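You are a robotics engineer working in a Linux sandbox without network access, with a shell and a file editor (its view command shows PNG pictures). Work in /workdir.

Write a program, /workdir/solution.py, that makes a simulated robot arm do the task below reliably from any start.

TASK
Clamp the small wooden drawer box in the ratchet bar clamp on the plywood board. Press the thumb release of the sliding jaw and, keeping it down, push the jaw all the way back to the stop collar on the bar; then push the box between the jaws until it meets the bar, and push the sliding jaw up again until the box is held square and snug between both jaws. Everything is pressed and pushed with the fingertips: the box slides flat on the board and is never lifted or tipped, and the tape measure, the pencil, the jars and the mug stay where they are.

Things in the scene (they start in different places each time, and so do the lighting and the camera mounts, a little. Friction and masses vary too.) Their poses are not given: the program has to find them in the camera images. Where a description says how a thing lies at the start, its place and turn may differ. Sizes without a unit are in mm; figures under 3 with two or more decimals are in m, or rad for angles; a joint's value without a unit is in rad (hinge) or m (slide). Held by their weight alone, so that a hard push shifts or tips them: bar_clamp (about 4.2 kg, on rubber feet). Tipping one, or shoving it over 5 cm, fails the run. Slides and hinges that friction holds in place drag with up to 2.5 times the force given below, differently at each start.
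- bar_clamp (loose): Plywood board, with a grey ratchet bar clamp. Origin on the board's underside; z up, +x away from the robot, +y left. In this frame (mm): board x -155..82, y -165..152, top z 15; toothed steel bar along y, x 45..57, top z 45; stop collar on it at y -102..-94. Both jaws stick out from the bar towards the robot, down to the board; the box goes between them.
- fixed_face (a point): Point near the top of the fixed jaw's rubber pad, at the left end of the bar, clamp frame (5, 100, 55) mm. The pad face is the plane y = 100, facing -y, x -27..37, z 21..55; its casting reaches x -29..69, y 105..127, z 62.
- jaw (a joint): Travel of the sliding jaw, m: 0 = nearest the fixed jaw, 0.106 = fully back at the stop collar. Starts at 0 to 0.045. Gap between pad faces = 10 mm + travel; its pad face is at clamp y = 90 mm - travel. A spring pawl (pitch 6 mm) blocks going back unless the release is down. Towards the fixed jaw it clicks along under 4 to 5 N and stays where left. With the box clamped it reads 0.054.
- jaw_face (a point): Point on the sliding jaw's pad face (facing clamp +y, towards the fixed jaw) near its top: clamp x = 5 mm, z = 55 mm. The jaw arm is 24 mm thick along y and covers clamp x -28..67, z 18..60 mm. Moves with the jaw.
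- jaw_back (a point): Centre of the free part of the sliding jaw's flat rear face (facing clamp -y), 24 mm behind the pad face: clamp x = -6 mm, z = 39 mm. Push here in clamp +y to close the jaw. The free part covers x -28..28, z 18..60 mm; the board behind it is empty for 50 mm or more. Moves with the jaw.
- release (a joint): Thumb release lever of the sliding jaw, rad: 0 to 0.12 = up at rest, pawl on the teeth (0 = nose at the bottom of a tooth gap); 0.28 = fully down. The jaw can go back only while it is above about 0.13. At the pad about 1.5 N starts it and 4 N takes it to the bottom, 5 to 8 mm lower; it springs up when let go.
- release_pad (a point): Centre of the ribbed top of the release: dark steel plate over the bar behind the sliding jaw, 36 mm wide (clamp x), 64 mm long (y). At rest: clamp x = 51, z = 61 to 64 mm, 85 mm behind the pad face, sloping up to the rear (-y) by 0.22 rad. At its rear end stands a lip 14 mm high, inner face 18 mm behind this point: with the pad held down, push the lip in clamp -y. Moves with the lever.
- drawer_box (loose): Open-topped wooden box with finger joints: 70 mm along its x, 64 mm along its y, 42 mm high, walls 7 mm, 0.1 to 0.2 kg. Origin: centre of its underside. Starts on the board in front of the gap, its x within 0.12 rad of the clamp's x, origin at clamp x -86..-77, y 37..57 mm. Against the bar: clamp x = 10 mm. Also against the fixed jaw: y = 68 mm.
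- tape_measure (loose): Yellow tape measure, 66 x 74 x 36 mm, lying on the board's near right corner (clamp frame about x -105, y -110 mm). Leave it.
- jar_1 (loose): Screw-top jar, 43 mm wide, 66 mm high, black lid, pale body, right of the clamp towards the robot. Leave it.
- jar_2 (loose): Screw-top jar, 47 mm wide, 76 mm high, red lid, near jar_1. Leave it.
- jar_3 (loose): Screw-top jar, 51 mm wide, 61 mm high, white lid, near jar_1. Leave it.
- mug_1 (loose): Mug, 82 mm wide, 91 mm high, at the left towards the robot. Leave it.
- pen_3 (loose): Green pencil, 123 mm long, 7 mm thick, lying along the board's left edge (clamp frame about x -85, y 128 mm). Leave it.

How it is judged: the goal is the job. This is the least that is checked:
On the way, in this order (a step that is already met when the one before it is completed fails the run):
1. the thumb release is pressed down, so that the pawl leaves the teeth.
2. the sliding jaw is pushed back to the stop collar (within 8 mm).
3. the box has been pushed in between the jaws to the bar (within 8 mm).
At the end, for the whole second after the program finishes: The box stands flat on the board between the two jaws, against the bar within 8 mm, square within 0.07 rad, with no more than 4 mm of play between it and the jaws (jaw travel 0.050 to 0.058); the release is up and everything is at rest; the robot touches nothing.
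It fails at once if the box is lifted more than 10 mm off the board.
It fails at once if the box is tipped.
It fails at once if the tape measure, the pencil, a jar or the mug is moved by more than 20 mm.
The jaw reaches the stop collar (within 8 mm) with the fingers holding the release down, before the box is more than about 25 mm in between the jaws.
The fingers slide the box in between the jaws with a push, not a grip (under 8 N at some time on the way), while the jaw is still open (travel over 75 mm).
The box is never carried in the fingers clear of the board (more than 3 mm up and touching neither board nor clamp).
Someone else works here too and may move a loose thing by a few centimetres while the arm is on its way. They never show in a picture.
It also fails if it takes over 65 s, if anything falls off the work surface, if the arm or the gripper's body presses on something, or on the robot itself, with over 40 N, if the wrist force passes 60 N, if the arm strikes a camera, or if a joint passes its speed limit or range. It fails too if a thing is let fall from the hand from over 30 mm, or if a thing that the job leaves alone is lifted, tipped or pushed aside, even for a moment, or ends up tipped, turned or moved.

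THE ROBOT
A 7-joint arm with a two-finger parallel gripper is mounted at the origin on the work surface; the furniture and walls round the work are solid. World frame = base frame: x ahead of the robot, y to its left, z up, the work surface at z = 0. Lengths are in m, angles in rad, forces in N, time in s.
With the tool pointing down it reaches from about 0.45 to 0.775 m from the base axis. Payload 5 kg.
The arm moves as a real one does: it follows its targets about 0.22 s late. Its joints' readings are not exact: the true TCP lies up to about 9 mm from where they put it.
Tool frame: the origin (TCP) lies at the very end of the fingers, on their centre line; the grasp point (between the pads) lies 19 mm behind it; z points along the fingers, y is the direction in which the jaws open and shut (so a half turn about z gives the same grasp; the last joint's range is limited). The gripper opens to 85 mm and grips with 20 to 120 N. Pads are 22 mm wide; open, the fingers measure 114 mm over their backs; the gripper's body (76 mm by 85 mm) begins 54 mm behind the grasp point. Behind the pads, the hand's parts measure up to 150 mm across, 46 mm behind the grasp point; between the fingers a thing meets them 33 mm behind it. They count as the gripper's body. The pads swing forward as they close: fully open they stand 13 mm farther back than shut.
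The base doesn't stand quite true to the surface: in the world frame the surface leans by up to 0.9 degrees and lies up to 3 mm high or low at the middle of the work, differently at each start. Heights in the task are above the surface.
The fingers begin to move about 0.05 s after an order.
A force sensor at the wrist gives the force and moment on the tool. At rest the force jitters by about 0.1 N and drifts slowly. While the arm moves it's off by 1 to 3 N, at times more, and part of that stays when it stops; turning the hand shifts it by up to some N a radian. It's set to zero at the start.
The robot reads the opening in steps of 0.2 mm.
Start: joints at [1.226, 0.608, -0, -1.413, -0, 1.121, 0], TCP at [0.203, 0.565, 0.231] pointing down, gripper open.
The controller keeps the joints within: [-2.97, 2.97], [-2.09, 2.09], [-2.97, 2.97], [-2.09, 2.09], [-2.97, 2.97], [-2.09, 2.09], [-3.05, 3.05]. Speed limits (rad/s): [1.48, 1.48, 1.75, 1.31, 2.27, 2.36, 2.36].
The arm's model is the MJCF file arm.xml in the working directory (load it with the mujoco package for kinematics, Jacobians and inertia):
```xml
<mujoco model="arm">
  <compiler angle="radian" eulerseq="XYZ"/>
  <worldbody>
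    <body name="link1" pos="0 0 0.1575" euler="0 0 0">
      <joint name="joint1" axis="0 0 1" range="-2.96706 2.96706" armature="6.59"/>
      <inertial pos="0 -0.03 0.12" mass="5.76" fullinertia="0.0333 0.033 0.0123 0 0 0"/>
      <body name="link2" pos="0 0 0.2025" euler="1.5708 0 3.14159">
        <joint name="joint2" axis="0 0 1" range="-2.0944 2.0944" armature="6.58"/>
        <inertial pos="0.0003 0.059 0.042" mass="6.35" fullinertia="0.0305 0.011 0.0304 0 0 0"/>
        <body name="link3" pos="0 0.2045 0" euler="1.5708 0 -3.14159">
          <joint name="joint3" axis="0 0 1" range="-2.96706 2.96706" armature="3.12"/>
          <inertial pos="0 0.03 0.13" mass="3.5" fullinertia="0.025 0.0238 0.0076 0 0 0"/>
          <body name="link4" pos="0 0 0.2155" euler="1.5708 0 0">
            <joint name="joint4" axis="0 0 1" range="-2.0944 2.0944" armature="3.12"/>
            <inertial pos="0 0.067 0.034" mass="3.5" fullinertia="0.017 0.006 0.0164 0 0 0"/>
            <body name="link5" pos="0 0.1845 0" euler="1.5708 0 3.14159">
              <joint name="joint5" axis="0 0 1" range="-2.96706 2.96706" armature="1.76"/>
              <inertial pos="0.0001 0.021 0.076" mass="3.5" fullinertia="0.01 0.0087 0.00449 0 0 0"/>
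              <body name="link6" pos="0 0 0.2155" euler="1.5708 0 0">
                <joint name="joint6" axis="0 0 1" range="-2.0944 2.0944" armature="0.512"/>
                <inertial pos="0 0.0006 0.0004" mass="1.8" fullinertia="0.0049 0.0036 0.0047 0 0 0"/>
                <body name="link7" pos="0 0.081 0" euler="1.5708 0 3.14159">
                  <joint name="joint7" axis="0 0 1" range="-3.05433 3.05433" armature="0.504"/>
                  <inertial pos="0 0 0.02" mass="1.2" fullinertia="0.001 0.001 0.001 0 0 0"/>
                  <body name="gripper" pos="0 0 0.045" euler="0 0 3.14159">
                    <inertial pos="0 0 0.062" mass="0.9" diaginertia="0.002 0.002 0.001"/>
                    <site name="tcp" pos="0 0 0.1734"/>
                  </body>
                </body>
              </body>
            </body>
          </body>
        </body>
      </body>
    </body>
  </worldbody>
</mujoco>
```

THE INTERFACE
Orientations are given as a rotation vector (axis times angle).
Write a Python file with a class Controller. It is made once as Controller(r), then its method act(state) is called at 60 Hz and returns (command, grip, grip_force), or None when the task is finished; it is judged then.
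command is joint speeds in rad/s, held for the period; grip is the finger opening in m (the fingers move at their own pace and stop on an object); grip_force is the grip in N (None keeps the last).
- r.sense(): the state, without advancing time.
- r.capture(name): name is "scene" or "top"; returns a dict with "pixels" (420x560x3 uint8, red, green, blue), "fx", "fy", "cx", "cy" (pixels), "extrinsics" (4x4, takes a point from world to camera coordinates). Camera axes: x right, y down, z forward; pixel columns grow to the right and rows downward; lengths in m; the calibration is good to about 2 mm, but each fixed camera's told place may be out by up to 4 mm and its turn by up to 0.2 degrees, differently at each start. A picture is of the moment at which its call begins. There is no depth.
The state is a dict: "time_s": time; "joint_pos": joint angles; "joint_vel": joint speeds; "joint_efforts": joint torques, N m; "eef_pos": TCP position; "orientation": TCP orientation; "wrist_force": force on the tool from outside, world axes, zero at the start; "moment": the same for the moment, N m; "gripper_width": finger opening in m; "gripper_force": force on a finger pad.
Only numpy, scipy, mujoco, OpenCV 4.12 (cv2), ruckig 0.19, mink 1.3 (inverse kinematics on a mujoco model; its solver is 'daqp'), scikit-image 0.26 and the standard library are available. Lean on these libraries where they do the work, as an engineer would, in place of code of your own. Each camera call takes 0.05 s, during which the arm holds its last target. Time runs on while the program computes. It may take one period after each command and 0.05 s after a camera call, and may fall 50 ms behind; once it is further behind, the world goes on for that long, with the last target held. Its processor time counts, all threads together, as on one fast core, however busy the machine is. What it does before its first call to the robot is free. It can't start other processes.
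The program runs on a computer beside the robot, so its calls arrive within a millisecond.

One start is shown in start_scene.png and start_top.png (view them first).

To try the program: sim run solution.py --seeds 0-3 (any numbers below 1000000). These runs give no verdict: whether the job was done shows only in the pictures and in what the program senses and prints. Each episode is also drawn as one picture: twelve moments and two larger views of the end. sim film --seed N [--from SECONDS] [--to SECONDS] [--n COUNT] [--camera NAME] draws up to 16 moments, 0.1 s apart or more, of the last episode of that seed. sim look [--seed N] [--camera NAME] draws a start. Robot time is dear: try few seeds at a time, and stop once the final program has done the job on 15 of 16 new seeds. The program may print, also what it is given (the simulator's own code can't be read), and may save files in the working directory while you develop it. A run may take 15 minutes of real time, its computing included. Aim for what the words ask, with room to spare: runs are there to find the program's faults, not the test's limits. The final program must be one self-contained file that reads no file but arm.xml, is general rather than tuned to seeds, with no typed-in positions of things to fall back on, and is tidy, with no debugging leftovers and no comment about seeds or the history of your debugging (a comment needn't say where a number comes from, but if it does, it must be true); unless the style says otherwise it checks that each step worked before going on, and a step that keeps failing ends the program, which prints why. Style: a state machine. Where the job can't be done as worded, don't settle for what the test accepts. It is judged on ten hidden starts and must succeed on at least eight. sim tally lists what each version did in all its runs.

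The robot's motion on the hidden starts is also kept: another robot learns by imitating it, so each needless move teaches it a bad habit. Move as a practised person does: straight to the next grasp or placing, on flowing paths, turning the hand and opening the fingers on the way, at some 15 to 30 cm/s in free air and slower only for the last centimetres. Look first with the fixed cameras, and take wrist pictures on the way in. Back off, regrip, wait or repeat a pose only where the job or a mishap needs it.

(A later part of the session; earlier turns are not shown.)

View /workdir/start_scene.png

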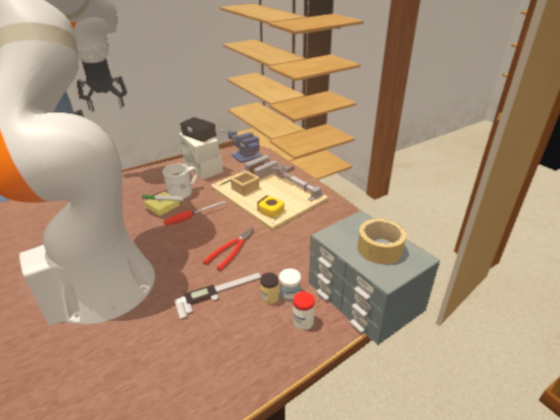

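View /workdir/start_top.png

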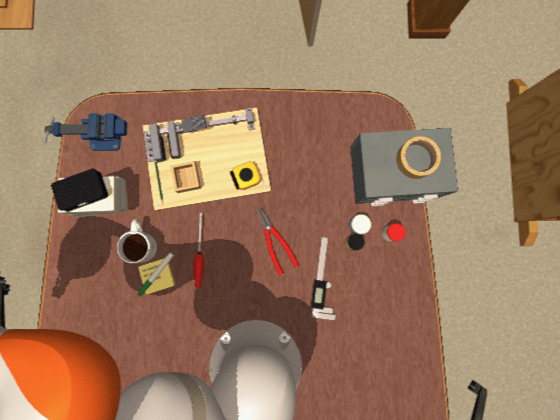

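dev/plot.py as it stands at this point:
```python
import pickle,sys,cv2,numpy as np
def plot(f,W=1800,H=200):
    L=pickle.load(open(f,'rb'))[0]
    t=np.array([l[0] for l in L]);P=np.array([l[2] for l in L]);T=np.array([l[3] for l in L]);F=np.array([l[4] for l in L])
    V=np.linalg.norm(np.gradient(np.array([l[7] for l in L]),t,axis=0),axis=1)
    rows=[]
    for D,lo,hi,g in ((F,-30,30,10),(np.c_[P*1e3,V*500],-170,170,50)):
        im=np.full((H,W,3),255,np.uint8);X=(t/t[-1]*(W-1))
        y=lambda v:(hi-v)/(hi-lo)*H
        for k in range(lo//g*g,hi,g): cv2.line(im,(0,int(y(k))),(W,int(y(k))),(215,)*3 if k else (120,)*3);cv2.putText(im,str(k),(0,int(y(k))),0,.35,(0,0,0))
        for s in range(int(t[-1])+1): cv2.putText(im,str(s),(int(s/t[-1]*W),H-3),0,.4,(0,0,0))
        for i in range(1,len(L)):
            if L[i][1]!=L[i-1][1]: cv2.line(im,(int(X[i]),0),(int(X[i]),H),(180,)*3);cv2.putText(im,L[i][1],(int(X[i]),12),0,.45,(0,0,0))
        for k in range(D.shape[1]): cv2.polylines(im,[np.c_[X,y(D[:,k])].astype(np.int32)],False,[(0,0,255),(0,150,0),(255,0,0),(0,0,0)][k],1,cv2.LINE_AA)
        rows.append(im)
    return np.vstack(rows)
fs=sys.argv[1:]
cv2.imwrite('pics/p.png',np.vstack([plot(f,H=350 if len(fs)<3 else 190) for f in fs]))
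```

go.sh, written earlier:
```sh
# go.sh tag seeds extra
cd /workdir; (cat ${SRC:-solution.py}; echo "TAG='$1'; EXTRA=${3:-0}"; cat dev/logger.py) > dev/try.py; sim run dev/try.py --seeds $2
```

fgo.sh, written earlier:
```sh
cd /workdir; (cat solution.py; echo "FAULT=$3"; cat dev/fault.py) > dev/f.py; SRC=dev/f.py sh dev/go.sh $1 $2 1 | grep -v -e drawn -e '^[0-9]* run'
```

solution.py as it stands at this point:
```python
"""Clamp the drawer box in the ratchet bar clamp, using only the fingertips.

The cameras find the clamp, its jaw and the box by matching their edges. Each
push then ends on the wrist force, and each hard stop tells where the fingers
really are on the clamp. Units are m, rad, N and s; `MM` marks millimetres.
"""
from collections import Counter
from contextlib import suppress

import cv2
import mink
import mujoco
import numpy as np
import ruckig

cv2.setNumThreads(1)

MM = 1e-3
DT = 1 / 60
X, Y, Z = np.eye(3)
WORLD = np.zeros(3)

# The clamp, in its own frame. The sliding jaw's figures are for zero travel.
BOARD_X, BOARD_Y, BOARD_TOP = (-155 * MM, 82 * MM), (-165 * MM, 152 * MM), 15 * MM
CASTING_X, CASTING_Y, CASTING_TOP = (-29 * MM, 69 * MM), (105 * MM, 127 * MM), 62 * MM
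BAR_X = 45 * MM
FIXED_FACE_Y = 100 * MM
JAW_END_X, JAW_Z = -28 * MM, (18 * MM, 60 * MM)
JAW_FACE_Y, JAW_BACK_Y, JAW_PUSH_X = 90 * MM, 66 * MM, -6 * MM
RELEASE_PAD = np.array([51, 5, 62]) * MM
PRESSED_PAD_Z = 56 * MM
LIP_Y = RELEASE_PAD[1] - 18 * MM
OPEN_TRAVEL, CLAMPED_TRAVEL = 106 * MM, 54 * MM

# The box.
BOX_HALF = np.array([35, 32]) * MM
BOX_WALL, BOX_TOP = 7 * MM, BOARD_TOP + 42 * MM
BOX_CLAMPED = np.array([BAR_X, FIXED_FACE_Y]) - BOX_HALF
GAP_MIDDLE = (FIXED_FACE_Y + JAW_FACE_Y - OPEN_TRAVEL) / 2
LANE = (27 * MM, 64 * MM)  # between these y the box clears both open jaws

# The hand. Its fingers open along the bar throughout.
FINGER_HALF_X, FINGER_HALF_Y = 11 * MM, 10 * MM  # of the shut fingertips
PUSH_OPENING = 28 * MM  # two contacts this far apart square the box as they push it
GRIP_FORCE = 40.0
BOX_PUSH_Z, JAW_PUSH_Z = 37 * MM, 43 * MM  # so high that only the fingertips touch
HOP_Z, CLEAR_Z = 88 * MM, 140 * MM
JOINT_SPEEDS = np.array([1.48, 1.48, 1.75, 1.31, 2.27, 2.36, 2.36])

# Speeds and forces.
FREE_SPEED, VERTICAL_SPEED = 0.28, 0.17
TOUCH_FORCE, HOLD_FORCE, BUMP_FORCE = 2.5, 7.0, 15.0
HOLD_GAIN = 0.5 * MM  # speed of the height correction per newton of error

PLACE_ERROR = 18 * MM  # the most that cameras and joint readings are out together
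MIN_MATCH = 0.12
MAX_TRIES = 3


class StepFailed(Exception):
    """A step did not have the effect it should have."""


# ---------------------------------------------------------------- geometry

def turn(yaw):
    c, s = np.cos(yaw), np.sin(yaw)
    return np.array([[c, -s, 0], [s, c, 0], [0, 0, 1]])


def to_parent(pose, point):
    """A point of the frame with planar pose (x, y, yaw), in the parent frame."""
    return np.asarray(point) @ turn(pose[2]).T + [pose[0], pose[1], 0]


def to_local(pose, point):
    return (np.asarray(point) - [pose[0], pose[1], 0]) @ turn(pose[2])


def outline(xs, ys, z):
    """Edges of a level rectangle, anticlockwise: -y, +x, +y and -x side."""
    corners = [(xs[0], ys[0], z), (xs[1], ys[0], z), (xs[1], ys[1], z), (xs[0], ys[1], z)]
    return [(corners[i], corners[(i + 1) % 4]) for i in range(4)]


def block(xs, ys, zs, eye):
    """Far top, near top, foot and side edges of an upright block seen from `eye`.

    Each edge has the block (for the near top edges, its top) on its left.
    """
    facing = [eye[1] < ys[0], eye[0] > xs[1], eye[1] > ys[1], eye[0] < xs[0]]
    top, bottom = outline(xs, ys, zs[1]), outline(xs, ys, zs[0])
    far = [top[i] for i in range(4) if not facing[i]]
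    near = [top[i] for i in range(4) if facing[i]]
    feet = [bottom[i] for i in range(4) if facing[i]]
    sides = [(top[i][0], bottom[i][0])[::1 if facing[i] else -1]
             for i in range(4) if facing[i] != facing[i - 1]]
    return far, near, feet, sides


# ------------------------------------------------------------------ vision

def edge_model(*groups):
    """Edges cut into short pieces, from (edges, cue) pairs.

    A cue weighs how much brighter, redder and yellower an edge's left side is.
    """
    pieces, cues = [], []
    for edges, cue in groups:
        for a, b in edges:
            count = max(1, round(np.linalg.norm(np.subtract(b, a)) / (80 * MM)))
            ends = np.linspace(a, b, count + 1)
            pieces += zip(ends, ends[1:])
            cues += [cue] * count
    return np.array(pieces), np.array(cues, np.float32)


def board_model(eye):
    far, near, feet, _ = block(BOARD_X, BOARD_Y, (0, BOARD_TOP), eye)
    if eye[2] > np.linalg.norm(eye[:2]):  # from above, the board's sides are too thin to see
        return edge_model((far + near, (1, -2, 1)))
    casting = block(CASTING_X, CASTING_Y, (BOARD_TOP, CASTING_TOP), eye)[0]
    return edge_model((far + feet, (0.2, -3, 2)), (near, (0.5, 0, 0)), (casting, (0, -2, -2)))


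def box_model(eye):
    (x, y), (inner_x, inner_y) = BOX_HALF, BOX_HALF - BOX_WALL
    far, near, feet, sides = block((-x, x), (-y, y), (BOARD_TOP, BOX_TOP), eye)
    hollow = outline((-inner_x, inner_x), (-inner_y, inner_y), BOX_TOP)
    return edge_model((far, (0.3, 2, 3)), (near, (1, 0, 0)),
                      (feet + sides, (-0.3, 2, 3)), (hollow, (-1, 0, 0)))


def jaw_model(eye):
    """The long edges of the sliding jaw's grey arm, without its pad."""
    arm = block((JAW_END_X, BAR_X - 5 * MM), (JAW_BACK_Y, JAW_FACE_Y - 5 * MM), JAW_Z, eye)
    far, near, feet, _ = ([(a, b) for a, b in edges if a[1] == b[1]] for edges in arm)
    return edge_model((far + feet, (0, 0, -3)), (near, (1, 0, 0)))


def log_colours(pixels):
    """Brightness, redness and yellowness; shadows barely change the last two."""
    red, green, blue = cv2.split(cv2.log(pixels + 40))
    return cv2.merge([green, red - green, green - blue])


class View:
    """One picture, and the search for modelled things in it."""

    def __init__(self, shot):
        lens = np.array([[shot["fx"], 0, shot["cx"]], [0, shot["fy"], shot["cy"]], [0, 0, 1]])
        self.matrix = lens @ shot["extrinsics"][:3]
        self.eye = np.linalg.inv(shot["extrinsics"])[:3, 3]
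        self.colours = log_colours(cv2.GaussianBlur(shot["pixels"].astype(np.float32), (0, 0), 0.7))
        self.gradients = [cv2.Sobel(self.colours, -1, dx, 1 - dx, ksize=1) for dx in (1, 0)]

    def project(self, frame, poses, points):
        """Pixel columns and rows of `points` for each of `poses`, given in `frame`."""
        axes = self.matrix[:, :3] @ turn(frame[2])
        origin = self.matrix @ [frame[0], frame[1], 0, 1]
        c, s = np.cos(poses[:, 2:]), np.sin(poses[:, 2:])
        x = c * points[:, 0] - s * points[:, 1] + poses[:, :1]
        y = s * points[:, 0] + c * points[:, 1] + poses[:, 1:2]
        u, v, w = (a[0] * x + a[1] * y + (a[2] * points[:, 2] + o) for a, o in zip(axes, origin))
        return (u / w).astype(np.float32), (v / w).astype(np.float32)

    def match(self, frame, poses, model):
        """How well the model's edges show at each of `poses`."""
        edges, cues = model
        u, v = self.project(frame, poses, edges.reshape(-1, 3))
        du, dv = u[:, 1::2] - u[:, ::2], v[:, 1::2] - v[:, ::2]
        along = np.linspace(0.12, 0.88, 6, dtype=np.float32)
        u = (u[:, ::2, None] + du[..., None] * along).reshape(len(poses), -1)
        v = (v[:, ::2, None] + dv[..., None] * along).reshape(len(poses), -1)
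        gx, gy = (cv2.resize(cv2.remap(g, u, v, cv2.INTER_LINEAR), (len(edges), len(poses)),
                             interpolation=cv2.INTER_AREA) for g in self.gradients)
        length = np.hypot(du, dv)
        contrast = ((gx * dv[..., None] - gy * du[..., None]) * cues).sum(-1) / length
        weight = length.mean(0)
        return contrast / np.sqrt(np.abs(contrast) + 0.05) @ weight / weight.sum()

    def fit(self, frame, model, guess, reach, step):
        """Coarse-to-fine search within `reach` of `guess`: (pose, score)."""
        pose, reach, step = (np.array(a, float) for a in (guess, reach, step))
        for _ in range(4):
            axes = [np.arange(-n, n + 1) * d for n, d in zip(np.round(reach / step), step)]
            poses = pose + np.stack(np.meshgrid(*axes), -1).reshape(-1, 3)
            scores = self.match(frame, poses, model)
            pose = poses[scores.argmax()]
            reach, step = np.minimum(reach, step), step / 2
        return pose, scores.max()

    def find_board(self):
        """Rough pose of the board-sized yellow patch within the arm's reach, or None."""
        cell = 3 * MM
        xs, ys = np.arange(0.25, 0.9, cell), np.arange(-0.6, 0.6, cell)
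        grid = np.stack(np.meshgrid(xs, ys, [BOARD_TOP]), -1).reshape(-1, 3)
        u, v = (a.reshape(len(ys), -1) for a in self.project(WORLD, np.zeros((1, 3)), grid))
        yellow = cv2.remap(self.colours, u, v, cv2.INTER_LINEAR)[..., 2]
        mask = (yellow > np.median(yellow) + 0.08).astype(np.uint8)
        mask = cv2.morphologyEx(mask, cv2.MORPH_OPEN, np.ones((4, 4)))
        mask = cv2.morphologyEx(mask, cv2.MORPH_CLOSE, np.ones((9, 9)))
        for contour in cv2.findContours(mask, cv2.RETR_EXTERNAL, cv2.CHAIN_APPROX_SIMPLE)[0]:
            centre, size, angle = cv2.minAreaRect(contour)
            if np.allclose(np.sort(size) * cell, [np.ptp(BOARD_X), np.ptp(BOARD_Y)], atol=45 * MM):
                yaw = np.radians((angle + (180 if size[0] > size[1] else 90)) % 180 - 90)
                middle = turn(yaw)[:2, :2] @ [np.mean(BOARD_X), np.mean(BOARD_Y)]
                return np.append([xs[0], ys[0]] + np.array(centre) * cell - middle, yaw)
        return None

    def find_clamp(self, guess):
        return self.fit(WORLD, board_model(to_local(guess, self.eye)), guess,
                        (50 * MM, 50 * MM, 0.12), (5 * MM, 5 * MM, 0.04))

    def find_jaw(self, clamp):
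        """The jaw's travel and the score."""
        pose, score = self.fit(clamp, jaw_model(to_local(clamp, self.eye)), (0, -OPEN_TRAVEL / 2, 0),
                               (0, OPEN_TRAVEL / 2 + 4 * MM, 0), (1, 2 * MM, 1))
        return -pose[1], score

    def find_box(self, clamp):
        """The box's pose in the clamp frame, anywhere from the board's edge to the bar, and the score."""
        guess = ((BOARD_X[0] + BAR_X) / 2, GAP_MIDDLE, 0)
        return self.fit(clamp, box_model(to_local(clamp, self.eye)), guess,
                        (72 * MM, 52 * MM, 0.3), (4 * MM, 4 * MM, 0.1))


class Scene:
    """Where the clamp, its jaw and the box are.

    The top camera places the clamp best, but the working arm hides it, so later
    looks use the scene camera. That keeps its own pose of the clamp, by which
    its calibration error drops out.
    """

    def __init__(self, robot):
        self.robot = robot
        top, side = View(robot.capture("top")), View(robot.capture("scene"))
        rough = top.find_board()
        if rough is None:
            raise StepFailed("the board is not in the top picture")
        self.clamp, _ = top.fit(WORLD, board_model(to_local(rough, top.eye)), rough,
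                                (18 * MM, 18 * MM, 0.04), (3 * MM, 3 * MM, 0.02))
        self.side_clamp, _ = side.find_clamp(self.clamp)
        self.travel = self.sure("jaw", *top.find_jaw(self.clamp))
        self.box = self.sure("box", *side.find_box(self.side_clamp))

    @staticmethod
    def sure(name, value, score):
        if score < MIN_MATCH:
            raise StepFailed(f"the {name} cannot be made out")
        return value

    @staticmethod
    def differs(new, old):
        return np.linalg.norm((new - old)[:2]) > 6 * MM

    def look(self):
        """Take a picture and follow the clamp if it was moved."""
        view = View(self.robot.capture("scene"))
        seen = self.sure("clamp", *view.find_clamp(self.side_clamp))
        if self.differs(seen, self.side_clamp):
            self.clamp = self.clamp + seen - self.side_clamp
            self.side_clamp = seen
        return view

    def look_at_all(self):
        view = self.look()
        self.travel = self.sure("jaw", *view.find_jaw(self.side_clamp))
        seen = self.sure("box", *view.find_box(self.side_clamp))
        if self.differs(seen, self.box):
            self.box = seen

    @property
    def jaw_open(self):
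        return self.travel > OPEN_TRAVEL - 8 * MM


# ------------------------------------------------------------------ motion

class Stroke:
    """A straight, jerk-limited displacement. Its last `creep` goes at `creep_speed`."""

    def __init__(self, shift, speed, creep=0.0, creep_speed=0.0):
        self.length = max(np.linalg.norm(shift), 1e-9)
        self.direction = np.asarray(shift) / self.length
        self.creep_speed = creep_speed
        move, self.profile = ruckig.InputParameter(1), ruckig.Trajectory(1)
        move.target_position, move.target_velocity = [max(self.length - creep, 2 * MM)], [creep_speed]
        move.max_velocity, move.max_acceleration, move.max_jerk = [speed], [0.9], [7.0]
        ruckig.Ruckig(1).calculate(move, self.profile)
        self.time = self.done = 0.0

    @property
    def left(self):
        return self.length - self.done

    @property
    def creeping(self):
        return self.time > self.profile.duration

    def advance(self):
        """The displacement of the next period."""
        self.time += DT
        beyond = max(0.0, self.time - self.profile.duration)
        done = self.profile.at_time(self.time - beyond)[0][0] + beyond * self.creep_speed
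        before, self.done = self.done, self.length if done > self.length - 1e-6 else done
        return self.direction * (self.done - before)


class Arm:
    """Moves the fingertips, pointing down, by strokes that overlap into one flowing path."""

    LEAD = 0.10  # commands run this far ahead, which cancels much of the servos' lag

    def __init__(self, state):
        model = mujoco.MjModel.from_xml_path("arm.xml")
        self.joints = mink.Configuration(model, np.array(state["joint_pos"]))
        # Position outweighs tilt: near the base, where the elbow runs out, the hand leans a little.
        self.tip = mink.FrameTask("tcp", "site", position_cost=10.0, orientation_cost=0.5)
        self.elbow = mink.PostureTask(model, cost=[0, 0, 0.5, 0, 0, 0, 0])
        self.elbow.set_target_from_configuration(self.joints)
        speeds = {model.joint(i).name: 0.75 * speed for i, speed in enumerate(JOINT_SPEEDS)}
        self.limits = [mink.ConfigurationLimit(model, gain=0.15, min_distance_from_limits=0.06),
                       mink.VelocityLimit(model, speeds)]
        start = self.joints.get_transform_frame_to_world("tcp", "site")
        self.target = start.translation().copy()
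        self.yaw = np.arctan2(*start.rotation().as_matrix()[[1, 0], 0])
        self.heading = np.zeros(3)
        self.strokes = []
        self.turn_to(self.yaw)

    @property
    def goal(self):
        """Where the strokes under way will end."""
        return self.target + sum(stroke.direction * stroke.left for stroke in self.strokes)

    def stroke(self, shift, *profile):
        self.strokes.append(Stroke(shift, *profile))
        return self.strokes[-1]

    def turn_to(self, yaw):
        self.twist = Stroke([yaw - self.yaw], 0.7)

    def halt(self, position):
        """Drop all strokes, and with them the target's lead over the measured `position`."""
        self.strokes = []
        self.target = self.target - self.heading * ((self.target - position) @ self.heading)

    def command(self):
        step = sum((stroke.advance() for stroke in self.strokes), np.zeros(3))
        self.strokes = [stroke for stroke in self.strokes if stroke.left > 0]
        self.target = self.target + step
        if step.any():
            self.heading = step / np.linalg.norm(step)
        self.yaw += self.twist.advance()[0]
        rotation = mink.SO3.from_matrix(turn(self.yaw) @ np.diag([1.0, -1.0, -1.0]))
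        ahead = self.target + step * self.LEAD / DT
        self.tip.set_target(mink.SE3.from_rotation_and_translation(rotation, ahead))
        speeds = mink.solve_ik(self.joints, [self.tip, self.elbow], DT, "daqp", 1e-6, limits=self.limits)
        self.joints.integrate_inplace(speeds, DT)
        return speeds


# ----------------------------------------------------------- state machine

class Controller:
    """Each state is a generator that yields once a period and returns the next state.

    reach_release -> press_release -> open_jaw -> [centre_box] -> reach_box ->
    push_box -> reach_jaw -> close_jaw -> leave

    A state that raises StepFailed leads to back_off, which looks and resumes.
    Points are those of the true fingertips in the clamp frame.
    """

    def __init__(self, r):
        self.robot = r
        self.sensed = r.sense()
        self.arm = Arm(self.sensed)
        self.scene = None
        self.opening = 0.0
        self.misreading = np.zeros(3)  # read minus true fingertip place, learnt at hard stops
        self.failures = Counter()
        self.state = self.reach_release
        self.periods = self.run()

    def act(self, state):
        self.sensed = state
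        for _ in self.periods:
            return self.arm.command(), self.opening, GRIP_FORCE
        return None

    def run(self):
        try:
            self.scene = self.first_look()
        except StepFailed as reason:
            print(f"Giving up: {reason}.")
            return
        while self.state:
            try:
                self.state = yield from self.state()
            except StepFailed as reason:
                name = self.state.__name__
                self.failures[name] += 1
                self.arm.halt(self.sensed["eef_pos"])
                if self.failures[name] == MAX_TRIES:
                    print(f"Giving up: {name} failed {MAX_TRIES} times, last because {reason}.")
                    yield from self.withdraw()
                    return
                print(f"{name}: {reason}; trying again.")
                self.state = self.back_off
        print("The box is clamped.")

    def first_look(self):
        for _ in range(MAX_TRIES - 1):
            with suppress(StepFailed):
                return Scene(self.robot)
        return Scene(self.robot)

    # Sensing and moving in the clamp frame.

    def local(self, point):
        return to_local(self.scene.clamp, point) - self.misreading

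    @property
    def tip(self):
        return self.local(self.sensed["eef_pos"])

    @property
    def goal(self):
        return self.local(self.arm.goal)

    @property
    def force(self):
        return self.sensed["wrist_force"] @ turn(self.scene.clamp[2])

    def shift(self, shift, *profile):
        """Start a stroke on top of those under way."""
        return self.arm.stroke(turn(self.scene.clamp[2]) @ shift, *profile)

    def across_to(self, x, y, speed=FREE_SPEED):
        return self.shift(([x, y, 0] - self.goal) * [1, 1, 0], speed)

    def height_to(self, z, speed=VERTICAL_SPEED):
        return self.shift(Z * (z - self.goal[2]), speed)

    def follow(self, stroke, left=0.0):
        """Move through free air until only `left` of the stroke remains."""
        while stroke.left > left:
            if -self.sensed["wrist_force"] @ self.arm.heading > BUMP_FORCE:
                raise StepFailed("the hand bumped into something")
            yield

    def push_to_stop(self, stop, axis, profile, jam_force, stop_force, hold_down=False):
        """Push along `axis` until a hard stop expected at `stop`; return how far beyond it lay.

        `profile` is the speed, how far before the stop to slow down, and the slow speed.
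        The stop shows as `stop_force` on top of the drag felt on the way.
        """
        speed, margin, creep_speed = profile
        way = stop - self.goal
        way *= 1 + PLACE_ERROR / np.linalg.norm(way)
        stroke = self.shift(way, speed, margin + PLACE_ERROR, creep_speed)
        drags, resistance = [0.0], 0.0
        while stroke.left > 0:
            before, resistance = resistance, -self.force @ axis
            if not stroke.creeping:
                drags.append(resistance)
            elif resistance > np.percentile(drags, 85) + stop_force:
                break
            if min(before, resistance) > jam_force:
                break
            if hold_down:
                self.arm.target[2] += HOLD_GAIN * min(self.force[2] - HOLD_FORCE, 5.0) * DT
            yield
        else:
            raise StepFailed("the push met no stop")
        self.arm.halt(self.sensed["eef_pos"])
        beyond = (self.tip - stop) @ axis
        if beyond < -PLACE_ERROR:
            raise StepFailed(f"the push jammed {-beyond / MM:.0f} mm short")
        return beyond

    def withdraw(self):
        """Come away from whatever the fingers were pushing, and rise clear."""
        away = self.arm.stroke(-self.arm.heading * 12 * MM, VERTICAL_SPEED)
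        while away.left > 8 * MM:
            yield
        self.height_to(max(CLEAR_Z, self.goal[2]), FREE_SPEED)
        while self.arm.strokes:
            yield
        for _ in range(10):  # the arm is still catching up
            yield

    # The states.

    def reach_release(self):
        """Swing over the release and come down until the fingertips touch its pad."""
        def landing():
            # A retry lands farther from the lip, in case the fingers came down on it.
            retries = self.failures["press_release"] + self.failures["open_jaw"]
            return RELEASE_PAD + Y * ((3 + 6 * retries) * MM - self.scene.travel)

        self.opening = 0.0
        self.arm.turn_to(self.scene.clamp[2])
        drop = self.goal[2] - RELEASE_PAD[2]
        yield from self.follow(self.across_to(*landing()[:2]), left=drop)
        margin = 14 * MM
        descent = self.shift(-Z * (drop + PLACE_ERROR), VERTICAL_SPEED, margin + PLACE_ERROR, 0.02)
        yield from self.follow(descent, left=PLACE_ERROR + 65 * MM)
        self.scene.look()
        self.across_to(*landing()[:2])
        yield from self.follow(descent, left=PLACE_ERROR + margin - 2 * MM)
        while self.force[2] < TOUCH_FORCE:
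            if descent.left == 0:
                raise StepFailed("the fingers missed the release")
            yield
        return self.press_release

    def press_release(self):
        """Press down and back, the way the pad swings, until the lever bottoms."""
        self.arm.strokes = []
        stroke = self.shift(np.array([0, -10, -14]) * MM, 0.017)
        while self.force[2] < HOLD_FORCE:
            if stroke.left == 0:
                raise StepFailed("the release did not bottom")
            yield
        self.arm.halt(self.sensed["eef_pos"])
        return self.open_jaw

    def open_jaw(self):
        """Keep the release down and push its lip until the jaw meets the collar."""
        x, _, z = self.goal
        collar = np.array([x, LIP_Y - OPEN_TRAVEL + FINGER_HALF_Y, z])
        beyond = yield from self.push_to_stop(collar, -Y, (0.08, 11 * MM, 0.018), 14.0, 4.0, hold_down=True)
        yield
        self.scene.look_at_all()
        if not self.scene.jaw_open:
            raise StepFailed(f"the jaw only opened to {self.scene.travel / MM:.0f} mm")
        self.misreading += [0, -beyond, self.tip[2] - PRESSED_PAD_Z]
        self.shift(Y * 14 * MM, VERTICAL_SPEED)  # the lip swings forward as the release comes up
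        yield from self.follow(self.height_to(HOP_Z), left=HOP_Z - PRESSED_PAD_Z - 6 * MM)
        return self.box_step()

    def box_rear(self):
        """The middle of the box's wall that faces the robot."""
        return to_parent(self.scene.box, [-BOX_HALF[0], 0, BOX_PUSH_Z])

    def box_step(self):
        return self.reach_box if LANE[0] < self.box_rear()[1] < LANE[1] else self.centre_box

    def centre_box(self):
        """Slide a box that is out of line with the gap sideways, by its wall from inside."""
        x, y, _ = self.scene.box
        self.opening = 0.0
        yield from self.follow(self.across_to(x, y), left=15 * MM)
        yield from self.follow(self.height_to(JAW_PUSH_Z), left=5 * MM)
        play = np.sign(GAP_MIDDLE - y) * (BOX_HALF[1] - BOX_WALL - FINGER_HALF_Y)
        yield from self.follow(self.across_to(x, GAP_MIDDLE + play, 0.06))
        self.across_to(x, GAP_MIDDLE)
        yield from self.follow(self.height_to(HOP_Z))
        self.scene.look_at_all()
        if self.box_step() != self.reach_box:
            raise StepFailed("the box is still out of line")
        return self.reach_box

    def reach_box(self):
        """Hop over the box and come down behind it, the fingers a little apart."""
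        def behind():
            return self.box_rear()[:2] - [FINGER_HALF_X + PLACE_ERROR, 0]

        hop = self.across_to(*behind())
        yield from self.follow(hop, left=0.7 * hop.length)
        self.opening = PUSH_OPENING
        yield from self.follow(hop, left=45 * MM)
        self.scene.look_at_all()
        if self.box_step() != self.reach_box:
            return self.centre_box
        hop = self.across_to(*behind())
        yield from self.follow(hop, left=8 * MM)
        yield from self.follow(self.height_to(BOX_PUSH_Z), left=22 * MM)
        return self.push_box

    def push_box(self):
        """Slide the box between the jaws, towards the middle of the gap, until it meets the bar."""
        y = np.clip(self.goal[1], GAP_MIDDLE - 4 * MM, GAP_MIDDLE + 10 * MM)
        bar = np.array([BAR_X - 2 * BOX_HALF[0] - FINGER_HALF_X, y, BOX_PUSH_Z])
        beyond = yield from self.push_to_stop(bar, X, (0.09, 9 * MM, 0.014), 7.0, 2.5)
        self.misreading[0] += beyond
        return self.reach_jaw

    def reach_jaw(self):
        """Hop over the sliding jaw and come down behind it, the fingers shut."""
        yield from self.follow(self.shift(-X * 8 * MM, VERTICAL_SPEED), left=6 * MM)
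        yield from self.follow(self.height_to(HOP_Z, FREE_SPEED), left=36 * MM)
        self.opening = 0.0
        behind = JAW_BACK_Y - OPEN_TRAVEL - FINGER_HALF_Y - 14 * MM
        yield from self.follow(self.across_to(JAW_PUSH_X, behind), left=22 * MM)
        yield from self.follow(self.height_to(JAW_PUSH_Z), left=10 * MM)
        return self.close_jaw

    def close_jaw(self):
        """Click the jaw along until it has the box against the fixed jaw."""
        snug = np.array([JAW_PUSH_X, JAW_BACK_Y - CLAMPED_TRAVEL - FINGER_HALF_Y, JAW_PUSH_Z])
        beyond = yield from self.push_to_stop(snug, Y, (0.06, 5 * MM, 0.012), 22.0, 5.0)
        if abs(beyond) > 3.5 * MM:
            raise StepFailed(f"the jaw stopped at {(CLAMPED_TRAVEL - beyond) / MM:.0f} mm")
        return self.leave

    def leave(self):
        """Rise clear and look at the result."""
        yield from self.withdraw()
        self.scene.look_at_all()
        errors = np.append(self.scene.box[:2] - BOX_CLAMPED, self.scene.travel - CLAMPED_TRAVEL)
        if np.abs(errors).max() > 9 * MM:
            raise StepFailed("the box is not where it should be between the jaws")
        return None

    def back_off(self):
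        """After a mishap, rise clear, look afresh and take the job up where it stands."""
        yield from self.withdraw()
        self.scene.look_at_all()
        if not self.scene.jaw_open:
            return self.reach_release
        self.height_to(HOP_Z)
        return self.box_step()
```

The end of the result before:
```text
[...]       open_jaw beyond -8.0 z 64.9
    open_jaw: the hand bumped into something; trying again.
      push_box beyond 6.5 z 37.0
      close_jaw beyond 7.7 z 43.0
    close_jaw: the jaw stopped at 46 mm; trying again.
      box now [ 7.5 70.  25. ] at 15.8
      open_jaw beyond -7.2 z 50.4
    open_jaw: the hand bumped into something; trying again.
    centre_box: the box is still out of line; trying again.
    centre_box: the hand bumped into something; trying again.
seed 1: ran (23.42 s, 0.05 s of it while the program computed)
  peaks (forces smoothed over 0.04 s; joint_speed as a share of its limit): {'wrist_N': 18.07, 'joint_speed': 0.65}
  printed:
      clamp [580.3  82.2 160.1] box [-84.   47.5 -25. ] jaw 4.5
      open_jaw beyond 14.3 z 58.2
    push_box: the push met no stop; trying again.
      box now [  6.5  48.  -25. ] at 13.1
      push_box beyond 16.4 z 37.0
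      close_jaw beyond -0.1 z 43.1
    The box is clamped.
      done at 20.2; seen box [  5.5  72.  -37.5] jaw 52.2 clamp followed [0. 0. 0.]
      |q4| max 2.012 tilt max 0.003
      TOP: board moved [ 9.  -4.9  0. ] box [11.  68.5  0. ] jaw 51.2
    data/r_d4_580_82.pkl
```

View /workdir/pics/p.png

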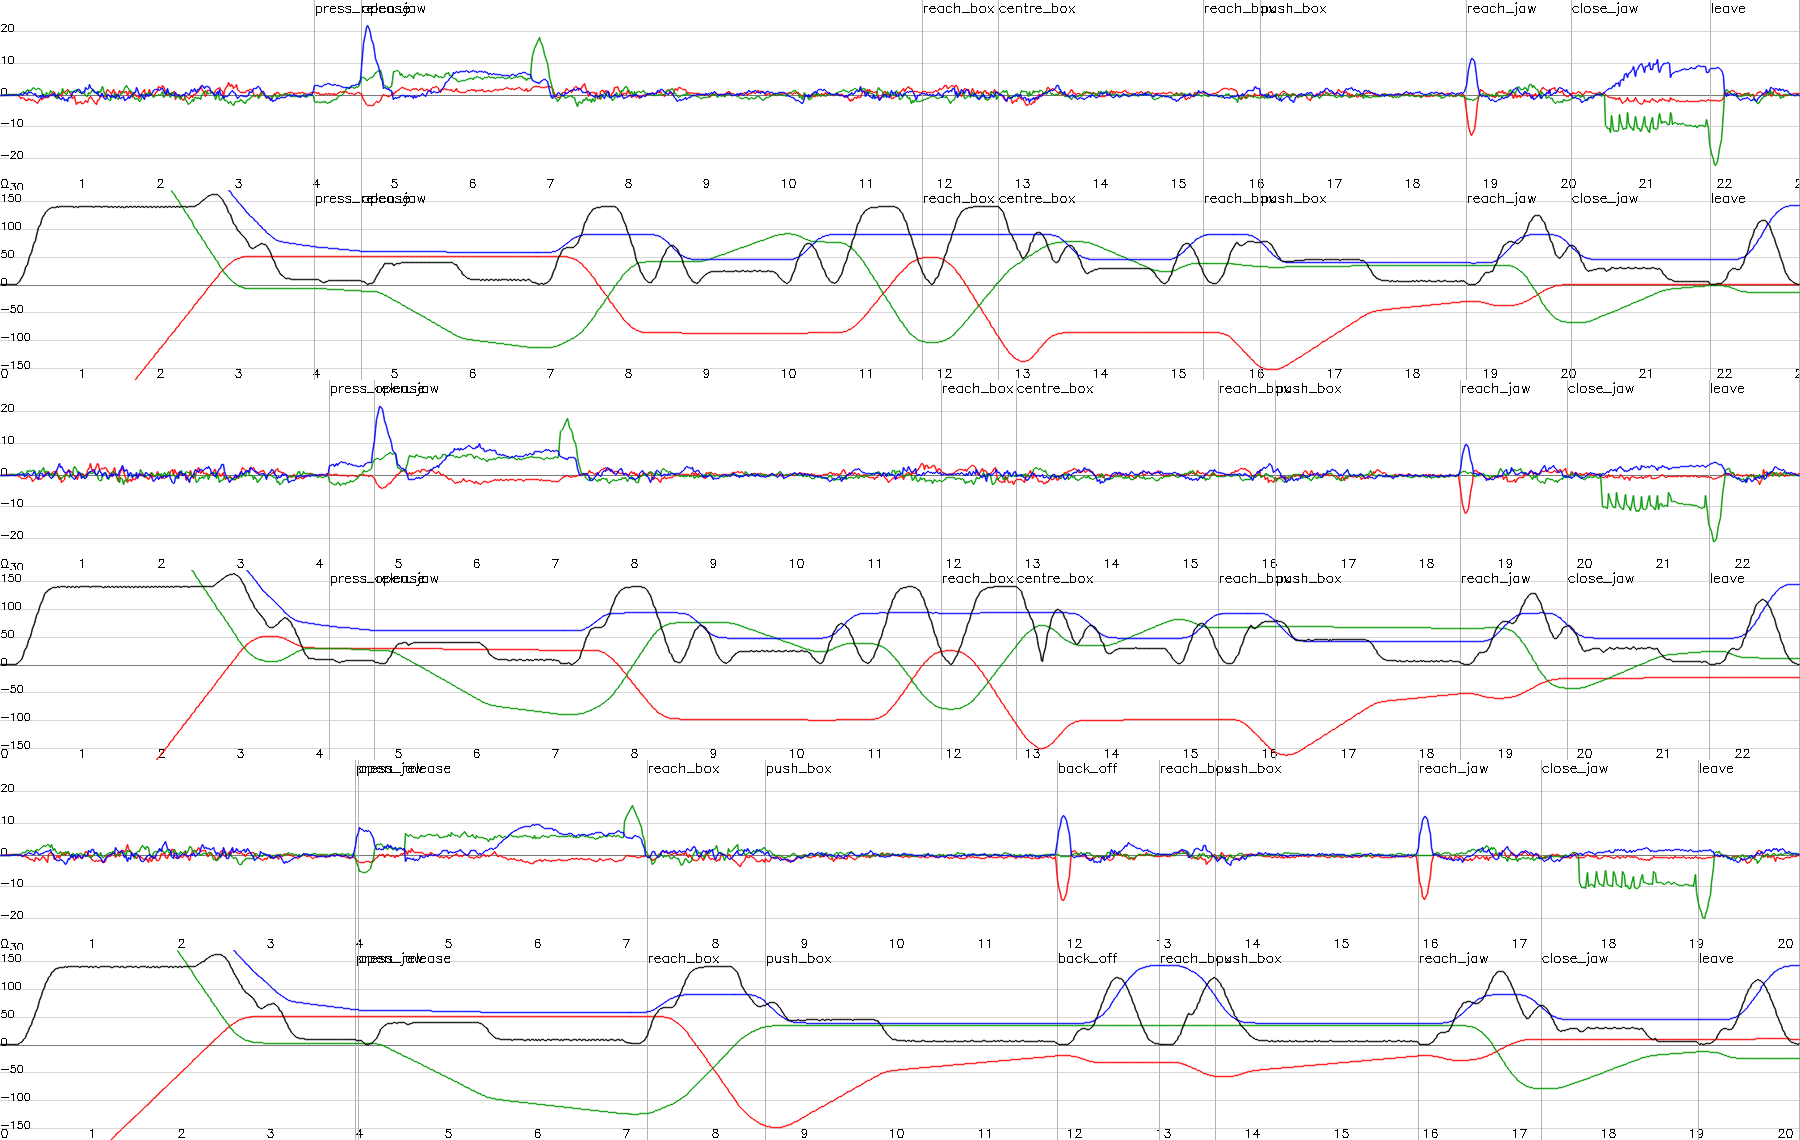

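```bash
cd /workdir; python3 - <<'E'
s=open('solution.py').read()
def rep(a,b):
    global s
    assert s.count(a)==1,a
    s=s.replace(a,b)
rep('''            if -self.sensed["wrist_force"] @ self.arm.heading > BUMP_FORCE:
                raise StepFailed("the hand bumped into something")
            yield
''','''            yield
            if -self.sensed["wrist_force"] @ self.arm.heading > BUMP_FORCE:
                raise StepFailed("the hand bumped into something")
''')
rep("TOUCH_FORCE, HOLD_FORCE, BUMP_FORCE = 2.5, 7.0, 15.0","TOUCH_FORCE, PRESS_FORCE, HOLD_FORCE, BUMP_FORCE = 2.5, 9.0, 7.0, 15.0")
rep('''PLACE_ERROR = 18 * MM  # the most that cameras and joint readings are out together
''','''PLACE_ERROR = 18 * MM  # allowed for the errors of cameras and joint readings together
OVERRUN = 25 * MM  # how far past the expected place a contact is sought
''')
rep("way *= 1 + PLACE_ERROR /","way *= 1 + OVERRUN /")
rep("margin + PLACE_ERROR, creep_speed","margin + OVERRUN, creep_speed")
rep("-Z * (drop + PLACE_ERROR), VERTICAL_SPEED, margin + PLACE_ERROR, 0.02","-Z * (drop + OVERRUN), VERTICAL_SPEED, margin + OVERRUN, 0.02")
rep("left=PLACE_ERROR + 65 * MM","left=OVERRUN + 65 * MM")
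rep("left=PLACE_ERROR + margin - 2 * MM","left=OVERRUN + margin - 2 * MM")
rep('''        stroke = self.shift(np.array([0, -10, -14]) * MM, 0.017)
        while self.force[2] < HOLD_FORCE:''','''        self.shift(-Y * 8 * MM, 0.012)
        stroke = self.shift(-Z * OVERRUN, 0.014)
        while self.force[2] < PRESS_FORCE:''')
rep("self.arm.stroke(-self.arm.heading * 12 * MM,","self.arm.stroke(-self.arm.heading * [1, 1, 0] * 12 * MM,")
rep('''        return self.reach_box if LANE[0] < self.box_rear()[1] < LANE[1] else self.centre_box
''','''        """The state that gets the box in from where it stands."""
        entered = self.scene.box[0] + BOX_HALF[0] > JAW_END_X + 8 * MM
        in_lane = LANE[0] < self.box_rear()[1] < LANE[1]
        return self.reach_box if entered or in_lane else self.centre_box
''')
rep("self.height_to(JAW_PUSH_Z), left=5 * MM","self.height_to(JAW_PUSH_Z, 0.05), left=2 * MM")
rep("7.0, 2.5)","7.0, 3.0)")
rep("if abs(beyond) > 3.5 * MM:","if beyond < -3.5 * MM:")
open('solution.py','w').write(s)
E
sh dev/fgo.sh e3 8 "dict(err=(0,-17,0))"; sh dev/go.sh e 1 0; python3 dev/plot.py data/r_e*
```

View /workdir/pics/p.png

```text
seed 8: ran (18.04 s, 0.06 s of it while the program computed)
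  peaks (forces smoothed over 0.04 s; joint_speed as a share of its limit): {'wrist_N': 18.66, 'joint_speed': 0.55}
  printed:
      clamp [570.   57.8 -13.1] box [-81.5  54.  112.5] jaw 10.2
      open_jaw beyond -8.0 z 65.0
      push_box beyond 6.6 z 37.0
      close_jaw beyond 7.7 z 43.0
    The box is clamped.
      done at 14.9; seen box [  7.   70.  -12.5] jaw 53.5 clamp followed [0. 0. 0.]
      |q4| max 2.003 tilt max 0.003
      TOP: board moved [ 0.  16.9 -2.5] box [11. 69.  0.] jaw 53.0
    data/r_e3_570_58.pkl
seed 1: ran (16.92 s)
  peaks (forces smoothed over 0.04 s; joint_speed as a share of its limit): {'wrist_N': 23.04, 'joint_speed': 0.66}
  printed:
      clamp [589.2  77.6 160.1] box [-84.   47.5 -25. ] jaw 4.5
      open_jaw beyond 8.3 z 58.3
      push_box beyond 8.5 z 37.0
      close_jaw beyond 0.0 z 43.1
    The box is clamped.
      done at 15.6; seen box [  5.5  72.  -37.5] jaw 52.8 clamp followed [0. 0. 0.]
      |q4| max 1.989 tilt max 0.003
    data/r_e_589_78.pkl
seed 1 drawn, picture: /workdir/pics/film_29_1.png
1 run
```

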